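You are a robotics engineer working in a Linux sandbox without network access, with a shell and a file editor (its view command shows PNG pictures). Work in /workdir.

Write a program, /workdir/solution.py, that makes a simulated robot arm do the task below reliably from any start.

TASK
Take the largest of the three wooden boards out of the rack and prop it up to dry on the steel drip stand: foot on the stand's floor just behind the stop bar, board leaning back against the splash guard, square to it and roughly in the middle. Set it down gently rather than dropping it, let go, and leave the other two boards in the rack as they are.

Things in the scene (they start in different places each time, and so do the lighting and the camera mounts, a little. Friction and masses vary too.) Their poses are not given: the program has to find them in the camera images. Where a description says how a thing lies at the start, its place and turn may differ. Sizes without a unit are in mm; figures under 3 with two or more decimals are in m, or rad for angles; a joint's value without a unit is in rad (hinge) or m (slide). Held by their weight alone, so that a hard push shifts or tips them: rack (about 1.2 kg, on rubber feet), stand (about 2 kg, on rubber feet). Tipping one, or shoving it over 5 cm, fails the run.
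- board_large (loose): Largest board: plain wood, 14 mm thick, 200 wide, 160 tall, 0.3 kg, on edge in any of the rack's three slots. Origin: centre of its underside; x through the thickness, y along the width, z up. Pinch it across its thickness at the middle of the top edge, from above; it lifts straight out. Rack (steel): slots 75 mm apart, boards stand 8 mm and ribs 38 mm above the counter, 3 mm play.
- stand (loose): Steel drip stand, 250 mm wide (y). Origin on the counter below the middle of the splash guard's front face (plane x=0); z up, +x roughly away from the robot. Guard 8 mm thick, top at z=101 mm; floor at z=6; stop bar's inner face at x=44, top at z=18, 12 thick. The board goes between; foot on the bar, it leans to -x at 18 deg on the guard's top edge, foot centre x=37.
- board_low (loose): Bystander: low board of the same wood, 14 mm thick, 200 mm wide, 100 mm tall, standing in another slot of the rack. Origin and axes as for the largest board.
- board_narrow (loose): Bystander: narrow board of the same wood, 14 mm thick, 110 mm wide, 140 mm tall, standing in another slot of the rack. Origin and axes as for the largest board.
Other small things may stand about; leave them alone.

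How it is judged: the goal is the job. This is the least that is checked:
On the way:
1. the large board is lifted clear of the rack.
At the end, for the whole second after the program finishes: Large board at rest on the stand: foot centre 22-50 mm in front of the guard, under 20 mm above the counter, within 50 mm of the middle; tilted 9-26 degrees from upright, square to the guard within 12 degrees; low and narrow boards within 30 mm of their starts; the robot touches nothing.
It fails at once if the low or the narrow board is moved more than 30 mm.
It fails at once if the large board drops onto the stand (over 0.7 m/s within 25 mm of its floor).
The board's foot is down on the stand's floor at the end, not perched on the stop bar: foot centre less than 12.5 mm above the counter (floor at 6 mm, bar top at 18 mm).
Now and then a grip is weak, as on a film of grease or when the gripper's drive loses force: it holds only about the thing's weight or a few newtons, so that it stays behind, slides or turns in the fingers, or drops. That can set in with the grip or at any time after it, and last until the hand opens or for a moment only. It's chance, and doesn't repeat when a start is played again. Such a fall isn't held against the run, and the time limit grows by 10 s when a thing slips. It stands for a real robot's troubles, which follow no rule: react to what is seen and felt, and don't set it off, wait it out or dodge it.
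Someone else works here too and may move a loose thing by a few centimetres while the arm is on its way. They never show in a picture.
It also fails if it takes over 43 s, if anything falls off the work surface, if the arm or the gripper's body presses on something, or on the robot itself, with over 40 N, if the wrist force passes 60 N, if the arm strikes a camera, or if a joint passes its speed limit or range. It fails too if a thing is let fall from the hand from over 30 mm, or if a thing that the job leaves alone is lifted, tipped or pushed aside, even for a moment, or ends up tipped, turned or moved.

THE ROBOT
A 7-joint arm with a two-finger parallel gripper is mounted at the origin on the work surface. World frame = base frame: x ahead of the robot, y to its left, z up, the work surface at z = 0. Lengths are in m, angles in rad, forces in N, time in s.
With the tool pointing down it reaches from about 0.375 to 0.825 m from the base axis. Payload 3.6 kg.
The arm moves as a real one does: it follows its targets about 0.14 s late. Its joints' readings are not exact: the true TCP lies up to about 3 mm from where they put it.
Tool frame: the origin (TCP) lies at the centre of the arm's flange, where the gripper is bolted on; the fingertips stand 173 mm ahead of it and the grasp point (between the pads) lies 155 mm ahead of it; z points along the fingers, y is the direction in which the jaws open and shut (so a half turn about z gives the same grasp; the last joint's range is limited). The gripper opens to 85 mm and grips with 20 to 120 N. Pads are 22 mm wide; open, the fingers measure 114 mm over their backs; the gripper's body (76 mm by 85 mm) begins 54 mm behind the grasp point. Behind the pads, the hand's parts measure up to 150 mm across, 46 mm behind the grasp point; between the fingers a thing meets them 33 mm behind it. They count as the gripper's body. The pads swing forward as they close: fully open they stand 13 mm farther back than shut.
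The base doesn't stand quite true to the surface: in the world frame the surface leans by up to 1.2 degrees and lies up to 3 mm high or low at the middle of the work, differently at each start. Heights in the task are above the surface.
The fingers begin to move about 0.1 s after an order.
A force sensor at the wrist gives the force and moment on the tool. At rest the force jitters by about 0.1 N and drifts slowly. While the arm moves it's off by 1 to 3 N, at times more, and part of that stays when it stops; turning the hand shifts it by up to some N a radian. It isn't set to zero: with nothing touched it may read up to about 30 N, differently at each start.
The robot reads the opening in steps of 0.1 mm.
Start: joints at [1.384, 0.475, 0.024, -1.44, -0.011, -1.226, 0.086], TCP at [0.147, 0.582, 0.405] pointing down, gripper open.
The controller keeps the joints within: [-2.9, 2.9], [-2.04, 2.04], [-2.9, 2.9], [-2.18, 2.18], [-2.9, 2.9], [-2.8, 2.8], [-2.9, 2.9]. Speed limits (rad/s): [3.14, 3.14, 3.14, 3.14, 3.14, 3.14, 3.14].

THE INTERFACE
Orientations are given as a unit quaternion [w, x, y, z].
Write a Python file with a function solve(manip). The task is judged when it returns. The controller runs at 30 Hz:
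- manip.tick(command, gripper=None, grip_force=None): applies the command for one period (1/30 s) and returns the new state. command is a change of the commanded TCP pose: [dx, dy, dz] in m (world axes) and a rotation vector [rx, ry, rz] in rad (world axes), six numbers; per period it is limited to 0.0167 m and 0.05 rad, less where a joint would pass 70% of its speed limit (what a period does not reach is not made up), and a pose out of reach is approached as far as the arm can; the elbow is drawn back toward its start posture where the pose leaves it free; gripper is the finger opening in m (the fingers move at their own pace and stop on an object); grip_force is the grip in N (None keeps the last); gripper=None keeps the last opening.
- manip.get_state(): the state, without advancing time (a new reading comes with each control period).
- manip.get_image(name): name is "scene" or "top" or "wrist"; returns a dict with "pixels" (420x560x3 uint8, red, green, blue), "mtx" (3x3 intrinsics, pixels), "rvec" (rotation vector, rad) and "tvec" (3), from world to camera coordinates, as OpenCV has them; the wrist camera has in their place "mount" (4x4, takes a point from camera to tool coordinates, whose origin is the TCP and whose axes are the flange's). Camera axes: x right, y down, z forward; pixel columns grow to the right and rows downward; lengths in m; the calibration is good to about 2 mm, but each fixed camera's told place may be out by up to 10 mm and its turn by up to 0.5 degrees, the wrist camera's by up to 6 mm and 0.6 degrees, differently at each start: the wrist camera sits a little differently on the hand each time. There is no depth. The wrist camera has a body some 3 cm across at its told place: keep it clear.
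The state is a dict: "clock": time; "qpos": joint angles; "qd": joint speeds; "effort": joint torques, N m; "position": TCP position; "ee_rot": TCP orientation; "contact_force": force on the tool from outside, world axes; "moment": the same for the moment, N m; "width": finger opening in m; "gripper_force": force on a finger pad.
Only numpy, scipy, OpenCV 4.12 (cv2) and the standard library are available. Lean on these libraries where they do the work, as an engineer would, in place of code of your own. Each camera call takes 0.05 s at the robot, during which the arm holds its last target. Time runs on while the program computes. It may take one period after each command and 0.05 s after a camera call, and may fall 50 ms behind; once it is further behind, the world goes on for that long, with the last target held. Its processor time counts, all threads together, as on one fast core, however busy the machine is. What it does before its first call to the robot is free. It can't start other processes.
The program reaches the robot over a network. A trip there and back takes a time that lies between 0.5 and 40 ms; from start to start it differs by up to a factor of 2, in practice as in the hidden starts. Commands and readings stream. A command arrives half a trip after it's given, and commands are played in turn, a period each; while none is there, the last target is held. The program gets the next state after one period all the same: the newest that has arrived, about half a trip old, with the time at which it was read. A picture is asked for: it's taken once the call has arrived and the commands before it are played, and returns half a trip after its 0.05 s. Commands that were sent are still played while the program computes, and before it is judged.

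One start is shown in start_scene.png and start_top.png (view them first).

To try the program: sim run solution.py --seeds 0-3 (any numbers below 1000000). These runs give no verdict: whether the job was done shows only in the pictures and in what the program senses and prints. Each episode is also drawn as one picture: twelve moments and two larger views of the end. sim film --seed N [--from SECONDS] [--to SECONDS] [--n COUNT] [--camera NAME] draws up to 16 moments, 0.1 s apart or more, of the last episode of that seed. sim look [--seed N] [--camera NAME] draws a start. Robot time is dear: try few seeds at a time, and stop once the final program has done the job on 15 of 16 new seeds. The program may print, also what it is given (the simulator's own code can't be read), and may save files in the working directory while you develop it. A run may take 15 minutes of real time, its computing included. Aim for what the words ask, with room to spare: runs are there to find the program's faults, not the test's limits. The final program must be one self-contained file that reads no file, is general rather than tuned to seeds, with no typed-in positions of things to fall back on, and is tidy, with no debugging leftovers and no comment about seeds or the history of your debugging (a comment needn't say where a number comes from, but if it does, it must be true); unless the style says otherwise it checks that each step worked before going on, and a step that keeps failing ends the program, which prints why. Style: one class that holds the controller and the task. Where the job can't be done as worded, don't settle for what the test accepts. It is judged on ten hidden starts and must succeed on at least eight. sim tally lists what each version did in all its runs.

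View /workdir/start_scene.png

View /workdir/start_top.png

```bash
cd /workdir; ls -la; sim --help; nproc; python3 -c "import matplotlib; print('mpl')"
```

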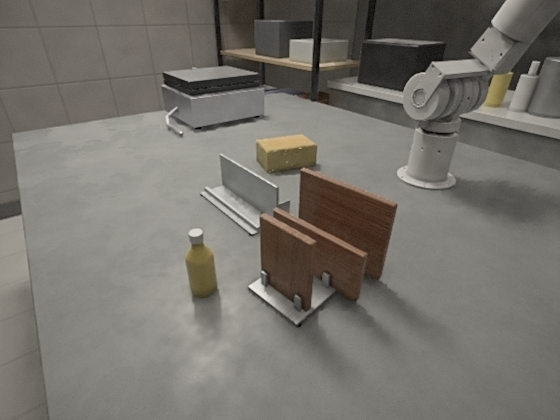

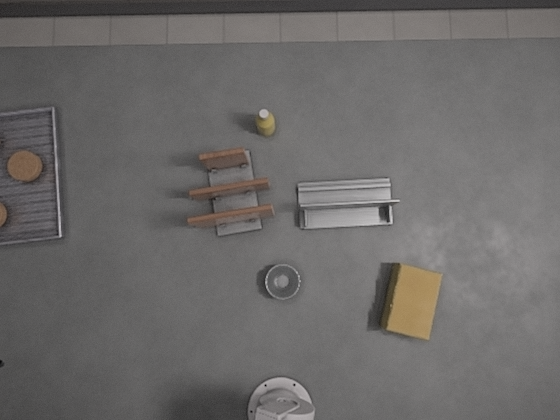

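```text
total 568
drwxr-xr-x  3 agent agent   4096 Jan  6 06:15 .
drwxr-xr-x 23 root  root    4096 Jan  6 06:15 ..
drwxr-xr-x  2 agent agent   4096 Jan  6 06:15 pics
-rw-r--r--  1 agent agent 285310 Jan  1  1970 start_scene.png
-rw-r--r--  1 agent agent 281881 Jan  1  1970 start_top.png
usage: sim [-h] {run,look,film,tally} ...

positional arguments:
  {run,look,film,tally}

options:
  -h, --help            show this help message and exit
4
Traceback (most recent call last):
  File "<string>", line 1, in <module>
    import matplotlib; print('mpl')
    ^^^^^^^^^^^^^^^^^
ModuleNotFoundError: No module named 'matplotlib'
```

```bash
cd /workdir; for c in run look film tally; do sim $c --help; done; sim look --seed 1; sim look --seed 1 --camera wrist; ls pics
```

```text
usage: sim run [-h] [--seeds SEEDS] [--film] program

positional arguments:
  program

options:
  -h, --help     show this help message and exit
  --seeds SEEDS
  --film
usage: sim look [-h] [--seed SEED] [--camera CAMERA]

options:
  -h, --help       show this help message and exit
  --seed SEED
  --camera CAMERA
usage: sim film [-h] [--seed SEED] [--from START] [--to STOP] [--n N]
                [--camera CAMERA]

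options:
  -h, --help       show this help message and exit
  --seed SEED
  --from START
  --to STOP
  --n N
  --camera CAMERA
usage: sim tally [-h] [program]

positional arguments:
  program

options:
  -h, --help  show this help message and exit
picture: /workdir/pics/look_1.png
picture: /workdir/pics/look_2.png
look_1.png
look_2.png
```

View /workdir/pics/look_1.png

View /workdir/pics/look_2.png

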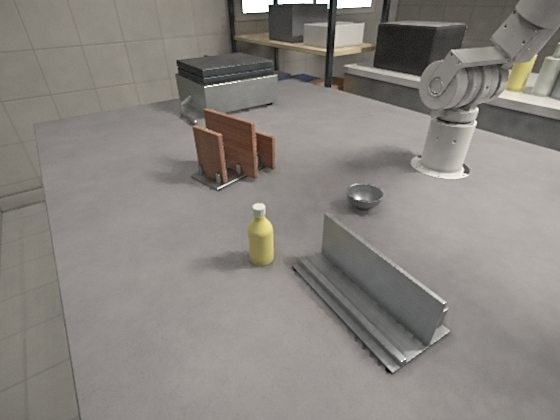

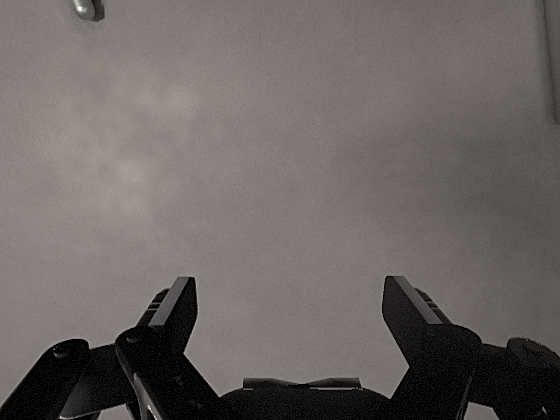

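```bash
cd /workdir; mkdir -p data; cat > probe.py <<'E'
import pickle, numpy as np, os
def solve(manip):
    s=manip.get_state()
    d={'state':s}
    for n in ('scene','top','wrist'):
        d[n]=manip.get_image(n)
    k=len(os.listdir('data'))
    pickle.dump(d,open(f'data/p{k}.pkl','wb'))
    np.set_printoptions(precision=4,suppress=True)
    if k<2:
        print(s)
        for n in ('scene','top','wrist'):
            print(n,{a:b for a,b in d[n].items() if a!='pixels'})
E
sim run probe.py --seeds 0-11; ls data pics
```

```text
seed 0: ran (1.52 s)
  peaks (forces smoothed over 0.04 s; joint_speed as a share of its limit): {'wrist_N': 0.01, 'joint_speed': 0.0}
seed 1: ran (1.54 s)
  peaks (forces smoothed over 0.04 s; joint_speed as a share of its limit): {'wrist_N': 0.47, 'joint_speed': 0.0}
  printed:
    {'clock': 0.0, 'qpos': array([ 1.3876,  0.4792,  0.0263, -1.4438, -0.0083, -1.2242,  0.0867]), 'qd': array([-0.0082, -0.0008, -0.003 ,  0.0013, -0.0012,  0.0014,  0.0008]), 'effort': array([ -0.9642, -36.6218,  -2.4466,  13.7218,  -1.163 ,   0.0934,
             0.0212]), 'position': array([0.1433, 0.5826, 0.4008]), 'ee_rot': array([ 0.0003,  0.7877,  0.6161, -0.0035]), 'contact_force': array([  1.785 , -11.1775,  -5.0963]), 'moment': array([-0.129 ,  0.0294, -0.1196]), 'gripper_force': 0.0, 'width': 0.085455}
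    scene {'mtx': array([[323.5875,   0.    , 276.9046],
           [  0.    , 323.5875, 208.148 ],
           [  0.    ,   0.    ,   1.    ]]), 'rvec': array([ 0.7529,  2.4302, -1.3162]), 'tvec': array([ 0.495 , -0.129 ,  0.9758])}
    top {'mtx': array([[435.2793,   0.    , 289.0054],
           [  0.    , 435.2793, 207.0238],
           [  0.    ,   0.    ,   1.    ]]), 'rvec': array([ 2.1794, -2.1439,  0.1725]), 'tvec': array([-0.0689,  0.5365,  1.1109])}
    wrist {'mtx': array([[317.5689,   0.    , 274.3601],
           [  0.    , 317.5689, 214.1871],
           [  0.    ,   0.    ,   1.    ]]), 'mount': array([[-0.0002, -0.9559, -0.2938,  0.0751],
           [ 1.    , -0.0001, -0.0002, -0.0109],
           [ 0.0001, -0.2938,  0.9559,  0.0315],
           [ 0.    ,  0.    ,  0.    ,  1.    ]])}
seed 2: ran (1.53 s)
  peaks (forces smoothed over 0.04 s; joint_speed as a share of its limit): {'wrist_N': 0.01, 'joint_speed': 0.0}
  printed:
    {'clock': 0.0, 'qpos': array([ 1.3801,  0.4793,  0.0265, -1.4404, -0.0082, -1.224 ,  0.0843]), 'qd': array([ 0.0006,  0.0002,  0.0008, -0.0004,  0.0003,  0.0011,  0.0001]), 'effort': array([  0.0727, -37.3612,  -2.3555,  18.8367,  -1.2072,  -0.0362,
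            -0.0037]), 'position': array([0.1477, 0.5825, 0.402 ]), 'ee_rot': array([-0.001 ,  0.7892,  0.6141, -0.0023]), 'contact_force': array([ -0.4542,  -4.3182, -16.948 ]), 'moment': array([ 0.1252,  0.2433, -0.0661]), 'gripper_force': 0.0, 'width': 0.085455}
    scene {'mtx': array([[323.5875,   0.    , 276.9046],
           [  0.    , 323.5875, 208.148 ],
           [  0.    ,   0.    ,   1.    ]]), 'rvec': array([ 0.7163,  2.4208, -1.3085]), 'tvec': array([ 0.4716, -0.0946,  0.9741])}
    top {'mtx': array([[435.2793,   0.    , 289.0054],
           [  0.    , 435.2793, 207.0238],
           [  0.    ,   0.    ,   1.    ]]), 'rvec': array([ 2.1196, -2.123 ,  0.1131]), 'tvec': array([-0.03  ,  0.5335,  1.1109])}
    wrist {'mtx': array([[317.5689,   0.    , 274.3601],
           [  0.    , 317.5689, 214.1871],
           [  0.    ,   0.    ,   1.    ]]), 'mount': array([[-0.0002, -0.9559, -0.2938,  0.0751],
           [ 1.    , -0.0001, -0.0002, -0.0109],
           [ 0.0001, -0.2938,  0.9559,  0.0315],
           [ 0.    ,  0.    ,  0.    ,  1.    ]])}
seed 3: ran (1.51 s)
  peaks (forces smoothed over 0.04 s; joint_speed as a share of its limit): {'wrist_N': 0.3, 'joint_speed': 0.0}
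seed 4: ran (1.56 s)
  peaks (forces smoothed over 0.04 s; joint_speed as a share of its limit): {'wrist_N': 0.37, 'joint_speed': 0.0}
seed 5: ran (1.53 s)
  peaks (forces smoothed over 0.04 s; joint_speed as a share of its limit): {'wrist_N': 0.01, 'joint_speed': 0.0}
seed 6: ran (1.53 s)
  peaks (forces smoothed over 0.04 s; joint_speed as a share of its limit): {'wrist_N': 0.57, 'joint_speed': 0.0}
seed 7: ran (1.53 s)
  peaks (forces smoothed over 0.04 s; joint_speed as a share of its limit): {'wrist_N': 0.11, 'joint_speed': 0.0}
seed 8: ran (1.51 s)
  peaks (forces smoothed over 0.04 s; joint_speed as a share of its limit): {'wrist_N': 0.25, 'joint_speed': 0.0}
seed 9: ran (1.55 s)
  peaks (forces smoothed over 0.04 s; joint_speed as a share of its limit): {'wrist_N': 0.31, 'joint_speed': 0.0}
seed 10: ran (1.55 s)
  peaks (forces smoothed over 0.04 s; joint_speed as a share of its limit): {'wrist_N': 0.36, 'joint_speed': 0.0}
seed 11: ran (1.52 s)
  peaks (forces smoothed over 0.04 s; joint_speed as a share of its limit): {'wrist_N': 0.22, 'joint_speed': 0.0}
12 run
data:
p0.pkl
p1.pkl
p10.pkl
p11.pkl
p2.pkl
p3.pkl
p4.pkl
p5.pkl
p6.pkl
p7.pkl
p8.pkl
p9.pkl

pics:
look_1.png
look_2.png
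```

```bash
cd /workdir; cat > m.py <<'E'
import pickle,cv2,numpy as np
D=[pickle.load(open(f'data/p{k}.pkl','rb')) for k in range(12)]
for n in('top','scene'):
    im=np.vstack([np.hstack([D[r*3+c][n]['pixels'] for c in range(3)]) for r in range(4)])
    cv2.imwrite(f'pics/all_{n}.png',im[...,::-1])
for d in D:
    print([np.round(-cv2.Rodrigues(d[n]['rvec'])[0].T@d[n]['tvec'],3) for n in('top','scene')], d['wrist']['mount'][:3,3])
E
python3 m.py
```

View /workdir/pics/all_top.png

View /workdir/pics/all_scene.png

```text
[array([ 0.382, -0.035,  1.175]), array([0.907, 0.455, 0.429])] [ 0.07508077 -0.01092012  0.03152997]
[array([ 0.359, -0.083,  1.176]), array([0.884, 0.456, 0.437])] [ 0.07507765 -0.0109254   0.03152884]
[array([ 0.368, -0.077,  1.204]), array([0.895, 0.461, 0.438])] [ 0.07508053 -0.01091851  0.03153031]
[array([ 0.368, -0.071,  1.196]), array([0.914, 0.428, 0.447])] [ 0.07508028 -0.01091573  0.03153088]
[array([ 0.369, -0.079,  1.202]), array([0.928, 0.449, 0.442])] [ 0.07507749 -0.01092257  0.03152945]
[array([ 0.394, -0.061,  1.199]), array([0.932, 0.454, 0.425])] [ 0.07508149 -0.01092027  0.03152994]
[array([ 0.375, -0.056,  1.177]), array([0.923, 0.463, 0.442])] [ 0.07508115 -0.01091946  0.03153011]
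[array([ 0.335, -0.078,  1.181]), array([0.884, 0.436, 0.424])] [ 0.07508386 -0.01092319  0.03152932]
[array([ 0.373, -0.044,  1.211]), array([0.919, 0.475, 0.427])] [ 0.07507898 -0.01092581  0.03152876]
[array([ 0.398, -0.052,  1.192]), array([0.889, 0.458, 0.431])] [ 0.07507397 -0.01092322  0.03152929]
[array([ 0.377, -0.076,  1.197]), array([0.93 , 0.447, 0.415])] [ 0.07507887 -0.01091815  0.03153038]
[array([ 0.364, -0.049,  1.204]), array([0.892, 0.452, 0.441])] [ 0.07507968 -0.01092815  0.03152824]
```

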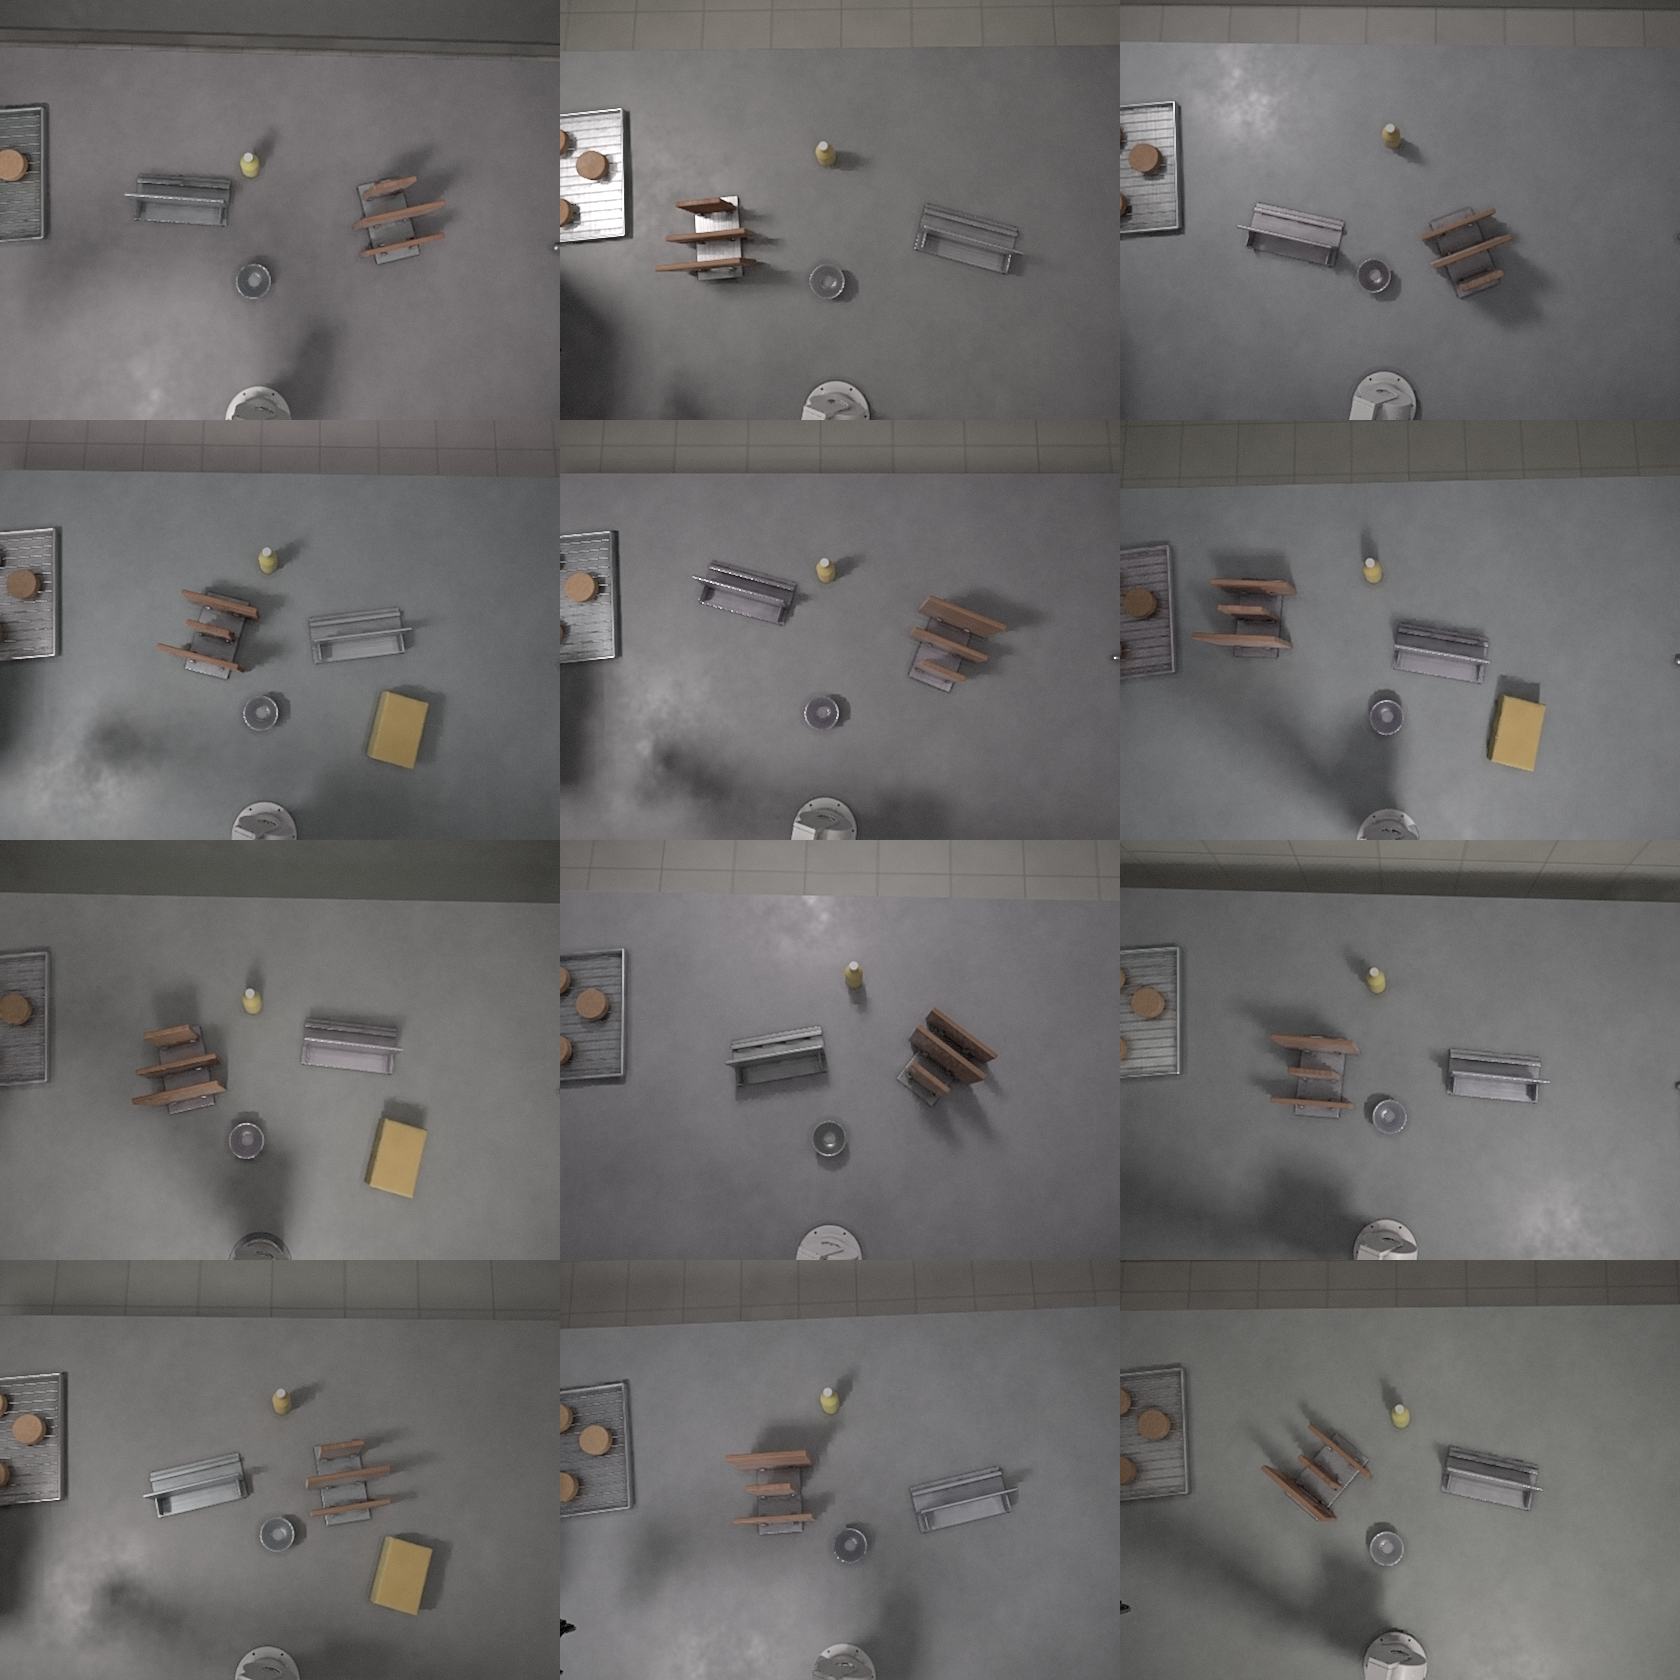

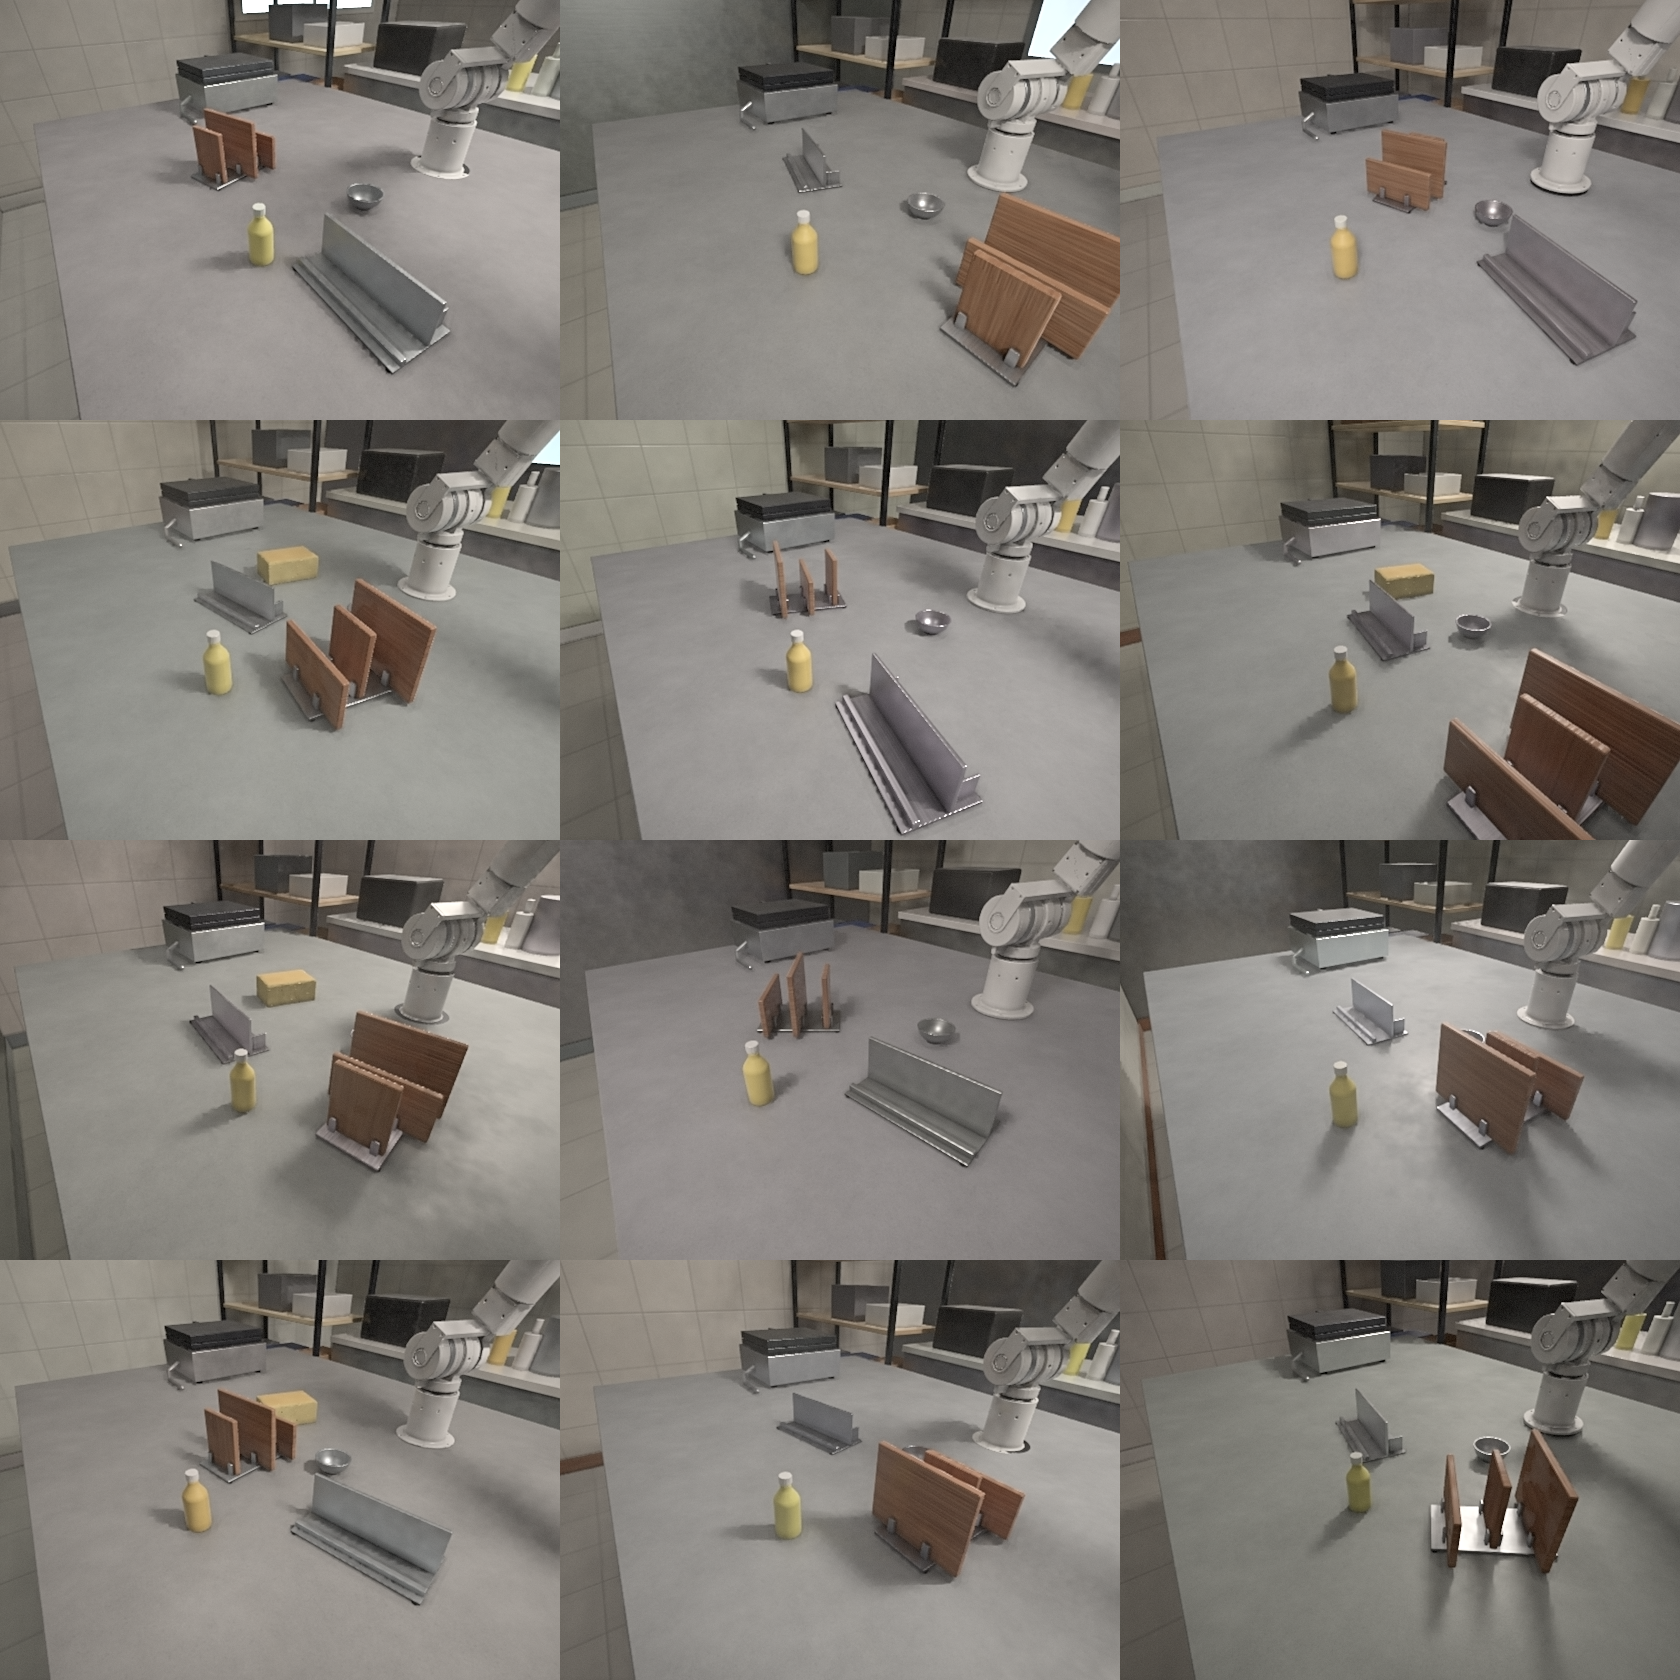

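```bash
cd /workdir; cat > m2.py <<'E'
import pickle,cv2,numpy as np
D=[pickle.load(open(f'data/p{k}.pkl','rb')) for k in range(12)]
def crop(k,n,x,y,w,h,s): return cv2.resize(D[k][n]['pixels'][y:y+h,x:x+w],(800,600),interpolation=cv2.INTER_CUBIC)
im=np.vstack([np.hstack([crop(4,'scene',230,220,266,200,4),crop(0,'scene',260,200,240,180,4)]),
np.hstack([crop(3,'top',290,165,140,105,4),crop(11,'scene',270,160,213,160,4)])])
cv2.imwrite('pics/z.png',im[...,::-1])
E
python3 m2.py
```

View /workdir/pics/z.png

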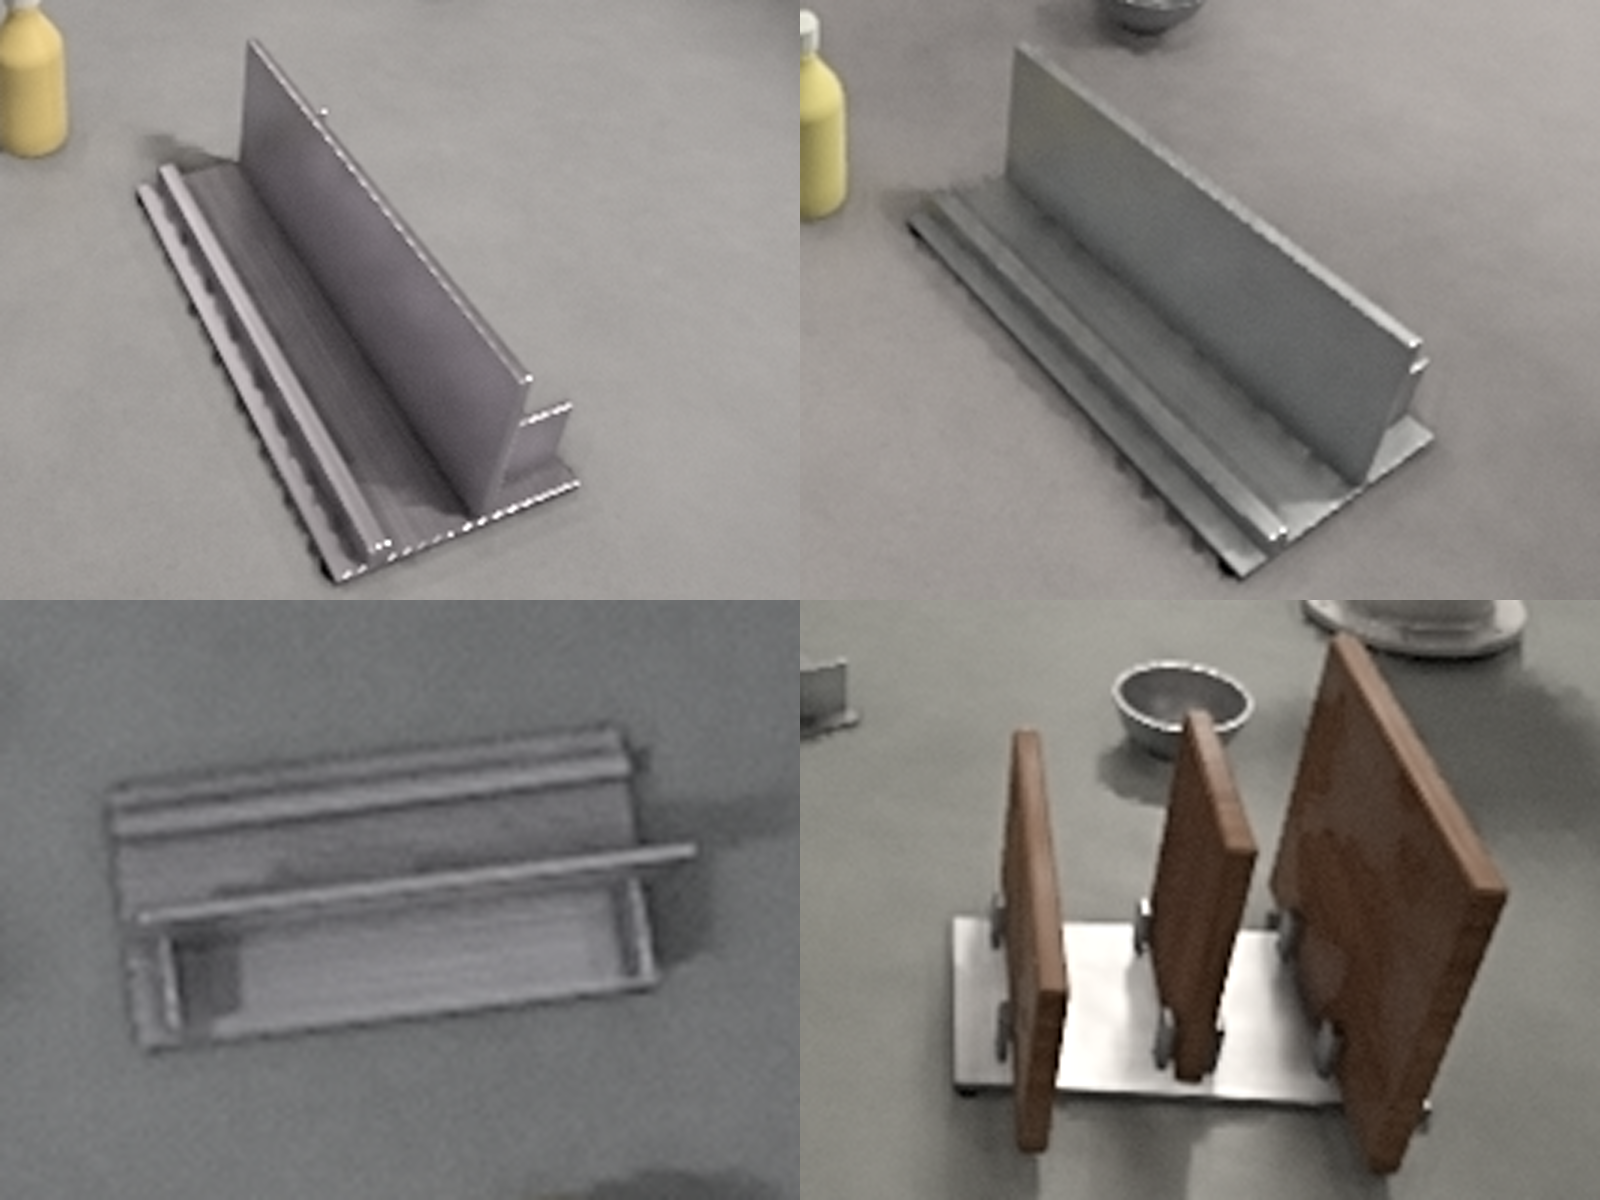

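```bash
cd /workdir; cat > m3.py <<'E'
import pickle,cv2,numpy as np
D=[pickle.load(open(f'data/p{k}.pkl','rb')) for k in range(12)]
def wood(px):
    f=cv2.GaussianBlur(px,(0,0),0.7).astype(np.float32)+4
    r,g,b=f[...,0],f[...,1],f[...,2]
    return (r-g)/(r+g), (g-b)/(g+b)
out=[]
for k in (0,1,5,7,8,11):
    row=[]
    for n in('top','scene'):
        a,b=wood(D[k][n]['pixels'])
        m=(a>0.08)&(b<2.0*a)
        v=np.dstack([np.clip(a*1000,0,255)]*3).astype(np.uint8)
        v[...,0][m]=0
        row.append(v)
        print(k,n,np.percentile(a[m],[5,50,95]).round(3),np.percentile(b[m],[5,50,95]).round(3),np.median(a),np.median(b))
    out.append(np.hstack(row))
cv2.imwrite('pics/z.png',np.hstack([np.vstack(out[:3]),np.vstack(out[3:])]))
E
python3 m3.py
```

View /workdir/pics/z.png

```text
0 top [0.084 0.109 0.129] [0.038 0.068 0.105] 0.016666668 -0.0049751243
0 scene [0.09  0.153 0.209] [0.06  0.102 0.148] 0.016666668 0.012820513
1 top [0.086 0.108 0.182] [0.051 0.08  0.128] 0.012345679 0.0
1 scene [0.11  0.143 0.158] [0.098 0.133 0.147] 0.010600707 0.01863354
5 top [0.084 0.108 0.127] [0.012 0.063 0.106] 0.0 -0.0078125
5 scene [0.091 0.152 0.2  ] [0.062 0.102 0.15 ] 0.013245033 0.019011406
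7 top [0.085 0.105 0.129] [0.029 0.059 0.094] 0.013333334 -0.015748031
7 scene [0.081 0.097 0.12 ] [0.041 0.069 0.092] 0.018050542 0.007874016
8 top [0.083 0.1   0.118] [0.044 0.075 0.111] 0.0036101083 -0.0036630037
8 scene [0.083 0.108 0.157] [0.057 0.079 0.129] 0.007751938 0.011494253
11 top [0.084 0.109 0.138] [0.056 0.089 0.111] 0.0 0.012345679
11 scene [0.088 0.147 0.186] [0.072 0.125 0.171] 0.0053475937 0.02834008
```

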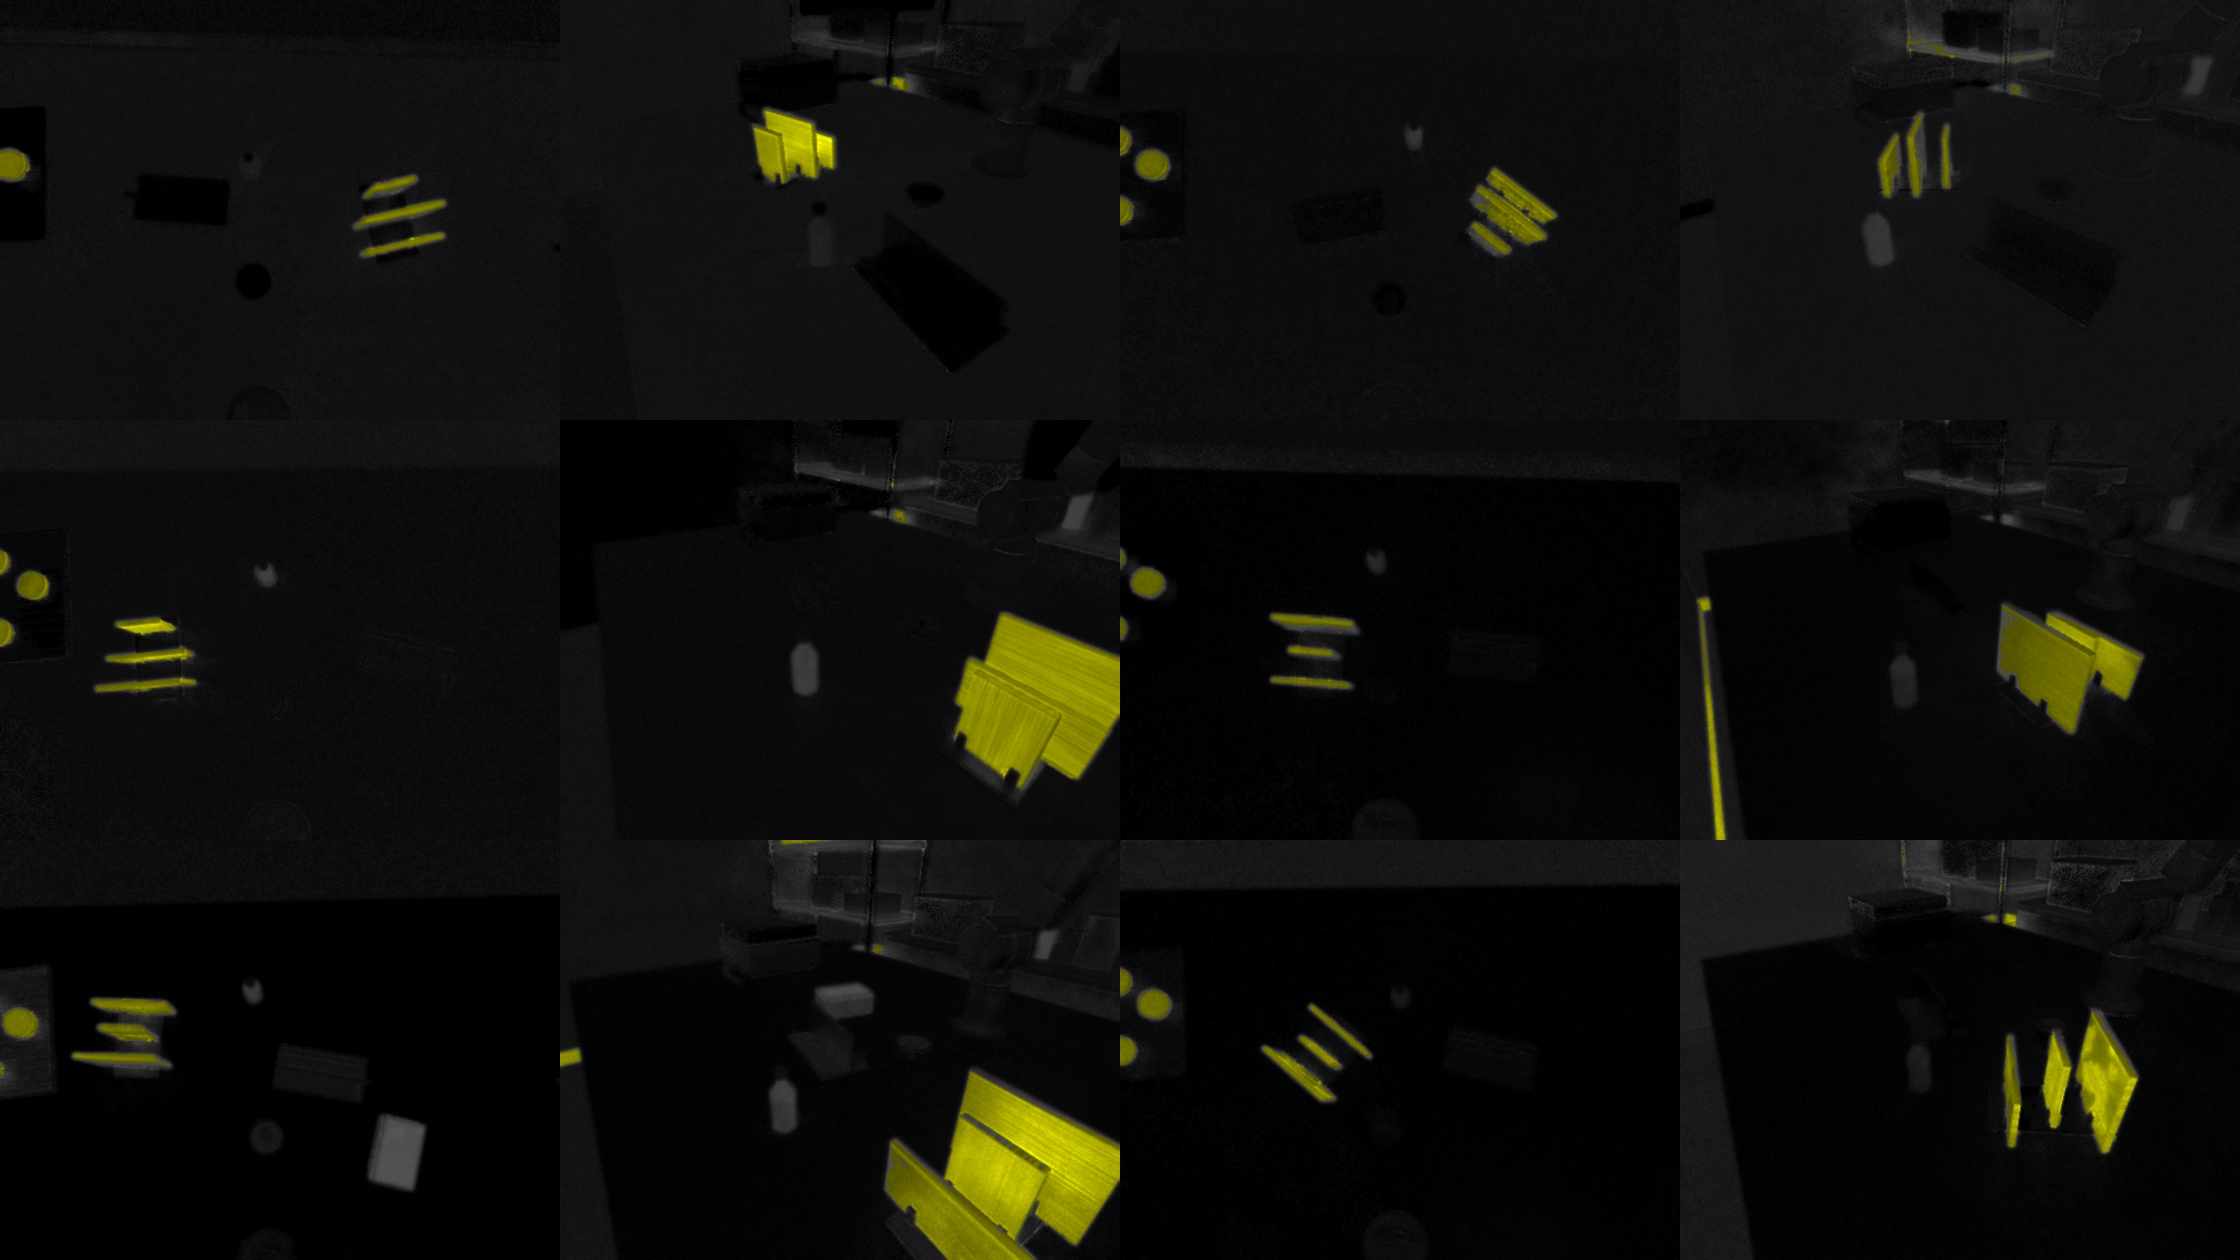

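```bash
cd /workdir; cat > vis.py <<'E'
import itertools
from collections import namedtuple
import cv2, numpy as np
from scipy.spatial.transform import Rotation
View = namedtuple("View", "pixels K cam")
LARGE=(0.014,0.200,0.160); LOW=(0.014,0.200,0.100); NARROW=(0.014,0.110,0.140)
def pose(xyz=(0,0,0), rotvec=(0,0,0)):
    T=np.eye(4); T[:3,:3]=cv2.Rodrigues(np.array(rotvec,float))[0]; T[:3,3]=xyz; return T
def apply(T,p): return np.asarray(p)@T[:3,:3].T+T[:3,3]
def project(view,p):
    q=apply(view.cam,p)@view.K.T
    return q[...,:2]/q[...,2:]
def plane_map(view,T):
    return view.K@(view.cam@T)[:3][:,[0,1,3]]
def corners(size):
    t,w,h=size
    return np.array(list(itertools.product((-t/2,t/2),(-w/2,w/2),(0,h))))
def wood_mask(px):
    r,g,b=cv2.split(cv2.blur(px,(2,2),anchor=(0,0)).astype(np.float32)*0+px+6)
    red=(r-g)/(r+g); yel=(g-b)/(g+b)
    red-=np.clip(np.median(red[::8,::8]),-0.03,0.03); yel-=np.clip(np.median(yel[::8,::8]),-0.03,0.03)
    return ((red>0.05)&(yel<1.8*red)).astype(np.uint8)
def silhouette(view,boards):
    m=np.zeros(view.pixels.shape[:2],np.uint8)
    for T,size in boards:
        uv=project(view,apply(T,corners(size)))
        cv2.fillConvexPoly(m,cv2.convexHull(np.round(uv*16).astype(np.int32)),1,shift=4)
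    return m
def match(mask,model,slack):
    x,y,w,h=cv2.boundingRect(model)
    if w==0: return 0.0,np.zeros(2)
    pad=cv2.copyMakeBorder(mask,*[slack+6]*4,cv2.BORDER_REPLICATE)
    tm=cv2.copyMakeBorder(model,*[6]*4,cv2.BORDER_REPLICATE)[y:y+h+12,x:x+w+12]
    s=cv2.matchTemplate(pad[y:y+h+12+2*slack,x:x+w+12+2*slack],tm,cv2.TM_CCOEFF_NORMED)
    _,best,_,at=cv2.minMaxLoc(s)
    return best,np.array(at)-slack
def on_plane(view,uv,z):
    p=np.linalg.solve(plane_map(view,pose((0,0,z))),[*uv,1]); return p[:2]/p[2]
def find_rack(top,scene):
    mask=wood_mask(top.pixels); ms=wood_mask(scene.pixels)
    area=np.zeros_like(mask)
    cv2.fillConvexPoly(area,project(top,[(0.25,-.55,.1),(.9,-.55,.1),(.9,.55,.1),(.25,.55,.1)]).astype(np.int32),1)
    mask&=area
    v,u=np.nonzero(mask)
    centre=on_plane(top,(np.median(u),np.median(v)),0.1)
    sm=cv2.GaussianBlur(mask.astype(np.float32),(0,0),1.5)
    g=cv2.Sobel(sm,-1,1,0)+1j*cv2.Sobel(sm,-1,0,1)
    a=np.angle((g*g).sum())/2
    c=np.array([np.median(u),np.median(v)])
    d=on_plane(top,c+10*np.array([np.cos(a),np.sin(a)]),0.1)-centre
    yaw0=np.arctan(d[1]/d[0])
    res=[]
    for order in itertools.permutations((LARGE,LOW,NARROW)):
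        def boards(xy,yaw): return [(pose((*xy,0.008),(0,0,yaw))@pose((0.075*(i-1),0,0)),s) for i,s in enumerate(order)]
        xy=centre; best=(-1,)
        for yaw in yaw0+np.radians([0,-3,3,-6,6,-9,9]):
            s,sh=match(mask,silhouette(top,boards(xy,yaw)),22)
            xy=on_plane(top,project(top,(*xy,0.1))+sh,0.1)
            if s>best[0]: best=(s,xy,yaw)
        b=boards(*best[1:])
        s2,_=match(ms,silhouette(scene,b),16)
        res.append((best[0]+s2,best[0],s2,b,order.index(LARGE)))
    res.sort(key=lambda r:-r[0])
    return res
def fixed(d): return View(d['pixels'],d['mtx'],pose(d['tvec'],d['rvec']))
E
cat > t1.py <<'E'
from vis import *
import pickle,time
D=[pickle.load(open(f'data/p{k}.pkl','rb')) for k in range(12)]
for d in D:
    t=time.process_time();r=find_rack(fixed(d['top']),fixed(d['scene']));t=time.process_time()-t
    T=r[0][3][r[0][4]][0]
    print(round(t,2),T[:2,3].round(3),np.degrees(np.arctan2(T[1,0],T[0,0])).round(),[(round(x[1],2),round(x[2],2),x[4]) for x in r[:3]])
# rectified stand
out=[]
for k,(u,v) in {3:(360,215),8:(375,235),1:(408,238),6:(351,205)}.items():
    top=fixed(D[k]['top']);c=on_plane(top,(u,v),0.006)
    A=np.array([[0,-.0005,.15],[-.0005,0,.2],[0,0,1]])
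    out.append(cv2.warpPerspective(top.pixels,plane_map(top,pose((*c,.006)))@A,(800,600),flags=cv2.WARP_INVERSE_MAP|cv2.INTER_CUBIC))
cv2.imwrite('pics/z.png',np.vstack([np.hstack(out[:2]),np.hstack(out[2:])])[...,::-1])
E
python3 t1.py
```

View /workdir/pics/z.png

```text
0.09 [ 0.516 -0.329] 14.0 [(0.89, 0.89, 1), (0.84, 0.66, 0), (0.75, 0.7, 1)]
0.08 [0.38  0.323] 5.0 [(0.89, 0.93, 0), (0.8, 0.75, 1), (0.67, 0.8, 0)]
0.08 [ 0.397 -0.217] 23.0 [(0.84, 0.91, 1), (0.81, 0.77, 2), (0.66, 0.84, 0)]
0.09 [0.452 0.163] -15.0 [(0.9, 0.91, 0), (0.82, 0.62, 2), (0.7, 0.72, 0)]
0.11 [ 0.549 -0.353] -21.0 [(0.83, 0.77, 2), (0.7, 0.67, 2), (0.69, 0.67, 1)]
0.12 [0.523 0.353] -3.0 [(0.85, 0.95, 0), (0.65, 0.76, 0), (0.65, 0.66, 1)]
0.1 [0.42  0.197] 13.0 [(0.85, 0.95, 0), (0.76, 0.75, 1), (0.64, 0.8, 0)]
0.1 [ 0.516 -0.285] -37.0 [(0.85, 0.78, 1), (0.62, 0.68, 0), (0.62, 0.64, 1)]
0.09 [0.534 0.185] -4.0 [(0.84, 0.9, 2), (0.76, 0.64, 0), (0.72, 0.65, 2)]
0.09 [ 0.526 -0.181] 9.0 [(0.76, 0.89, 1), (0.69, 0.67, 0), (0.58, 0.69, 1)]
0.09 [0.559 0.169] 0.0 [(0.89, 0.93, 2), (0.75, 0.7, 2), (0.76, 0.66, 0)]
0.1 [0.431 0.24 ] -40.0 [(0.91, 0.88, 0), (0.81, 0.74, 0), (0.83, 0.65, 2)]
```

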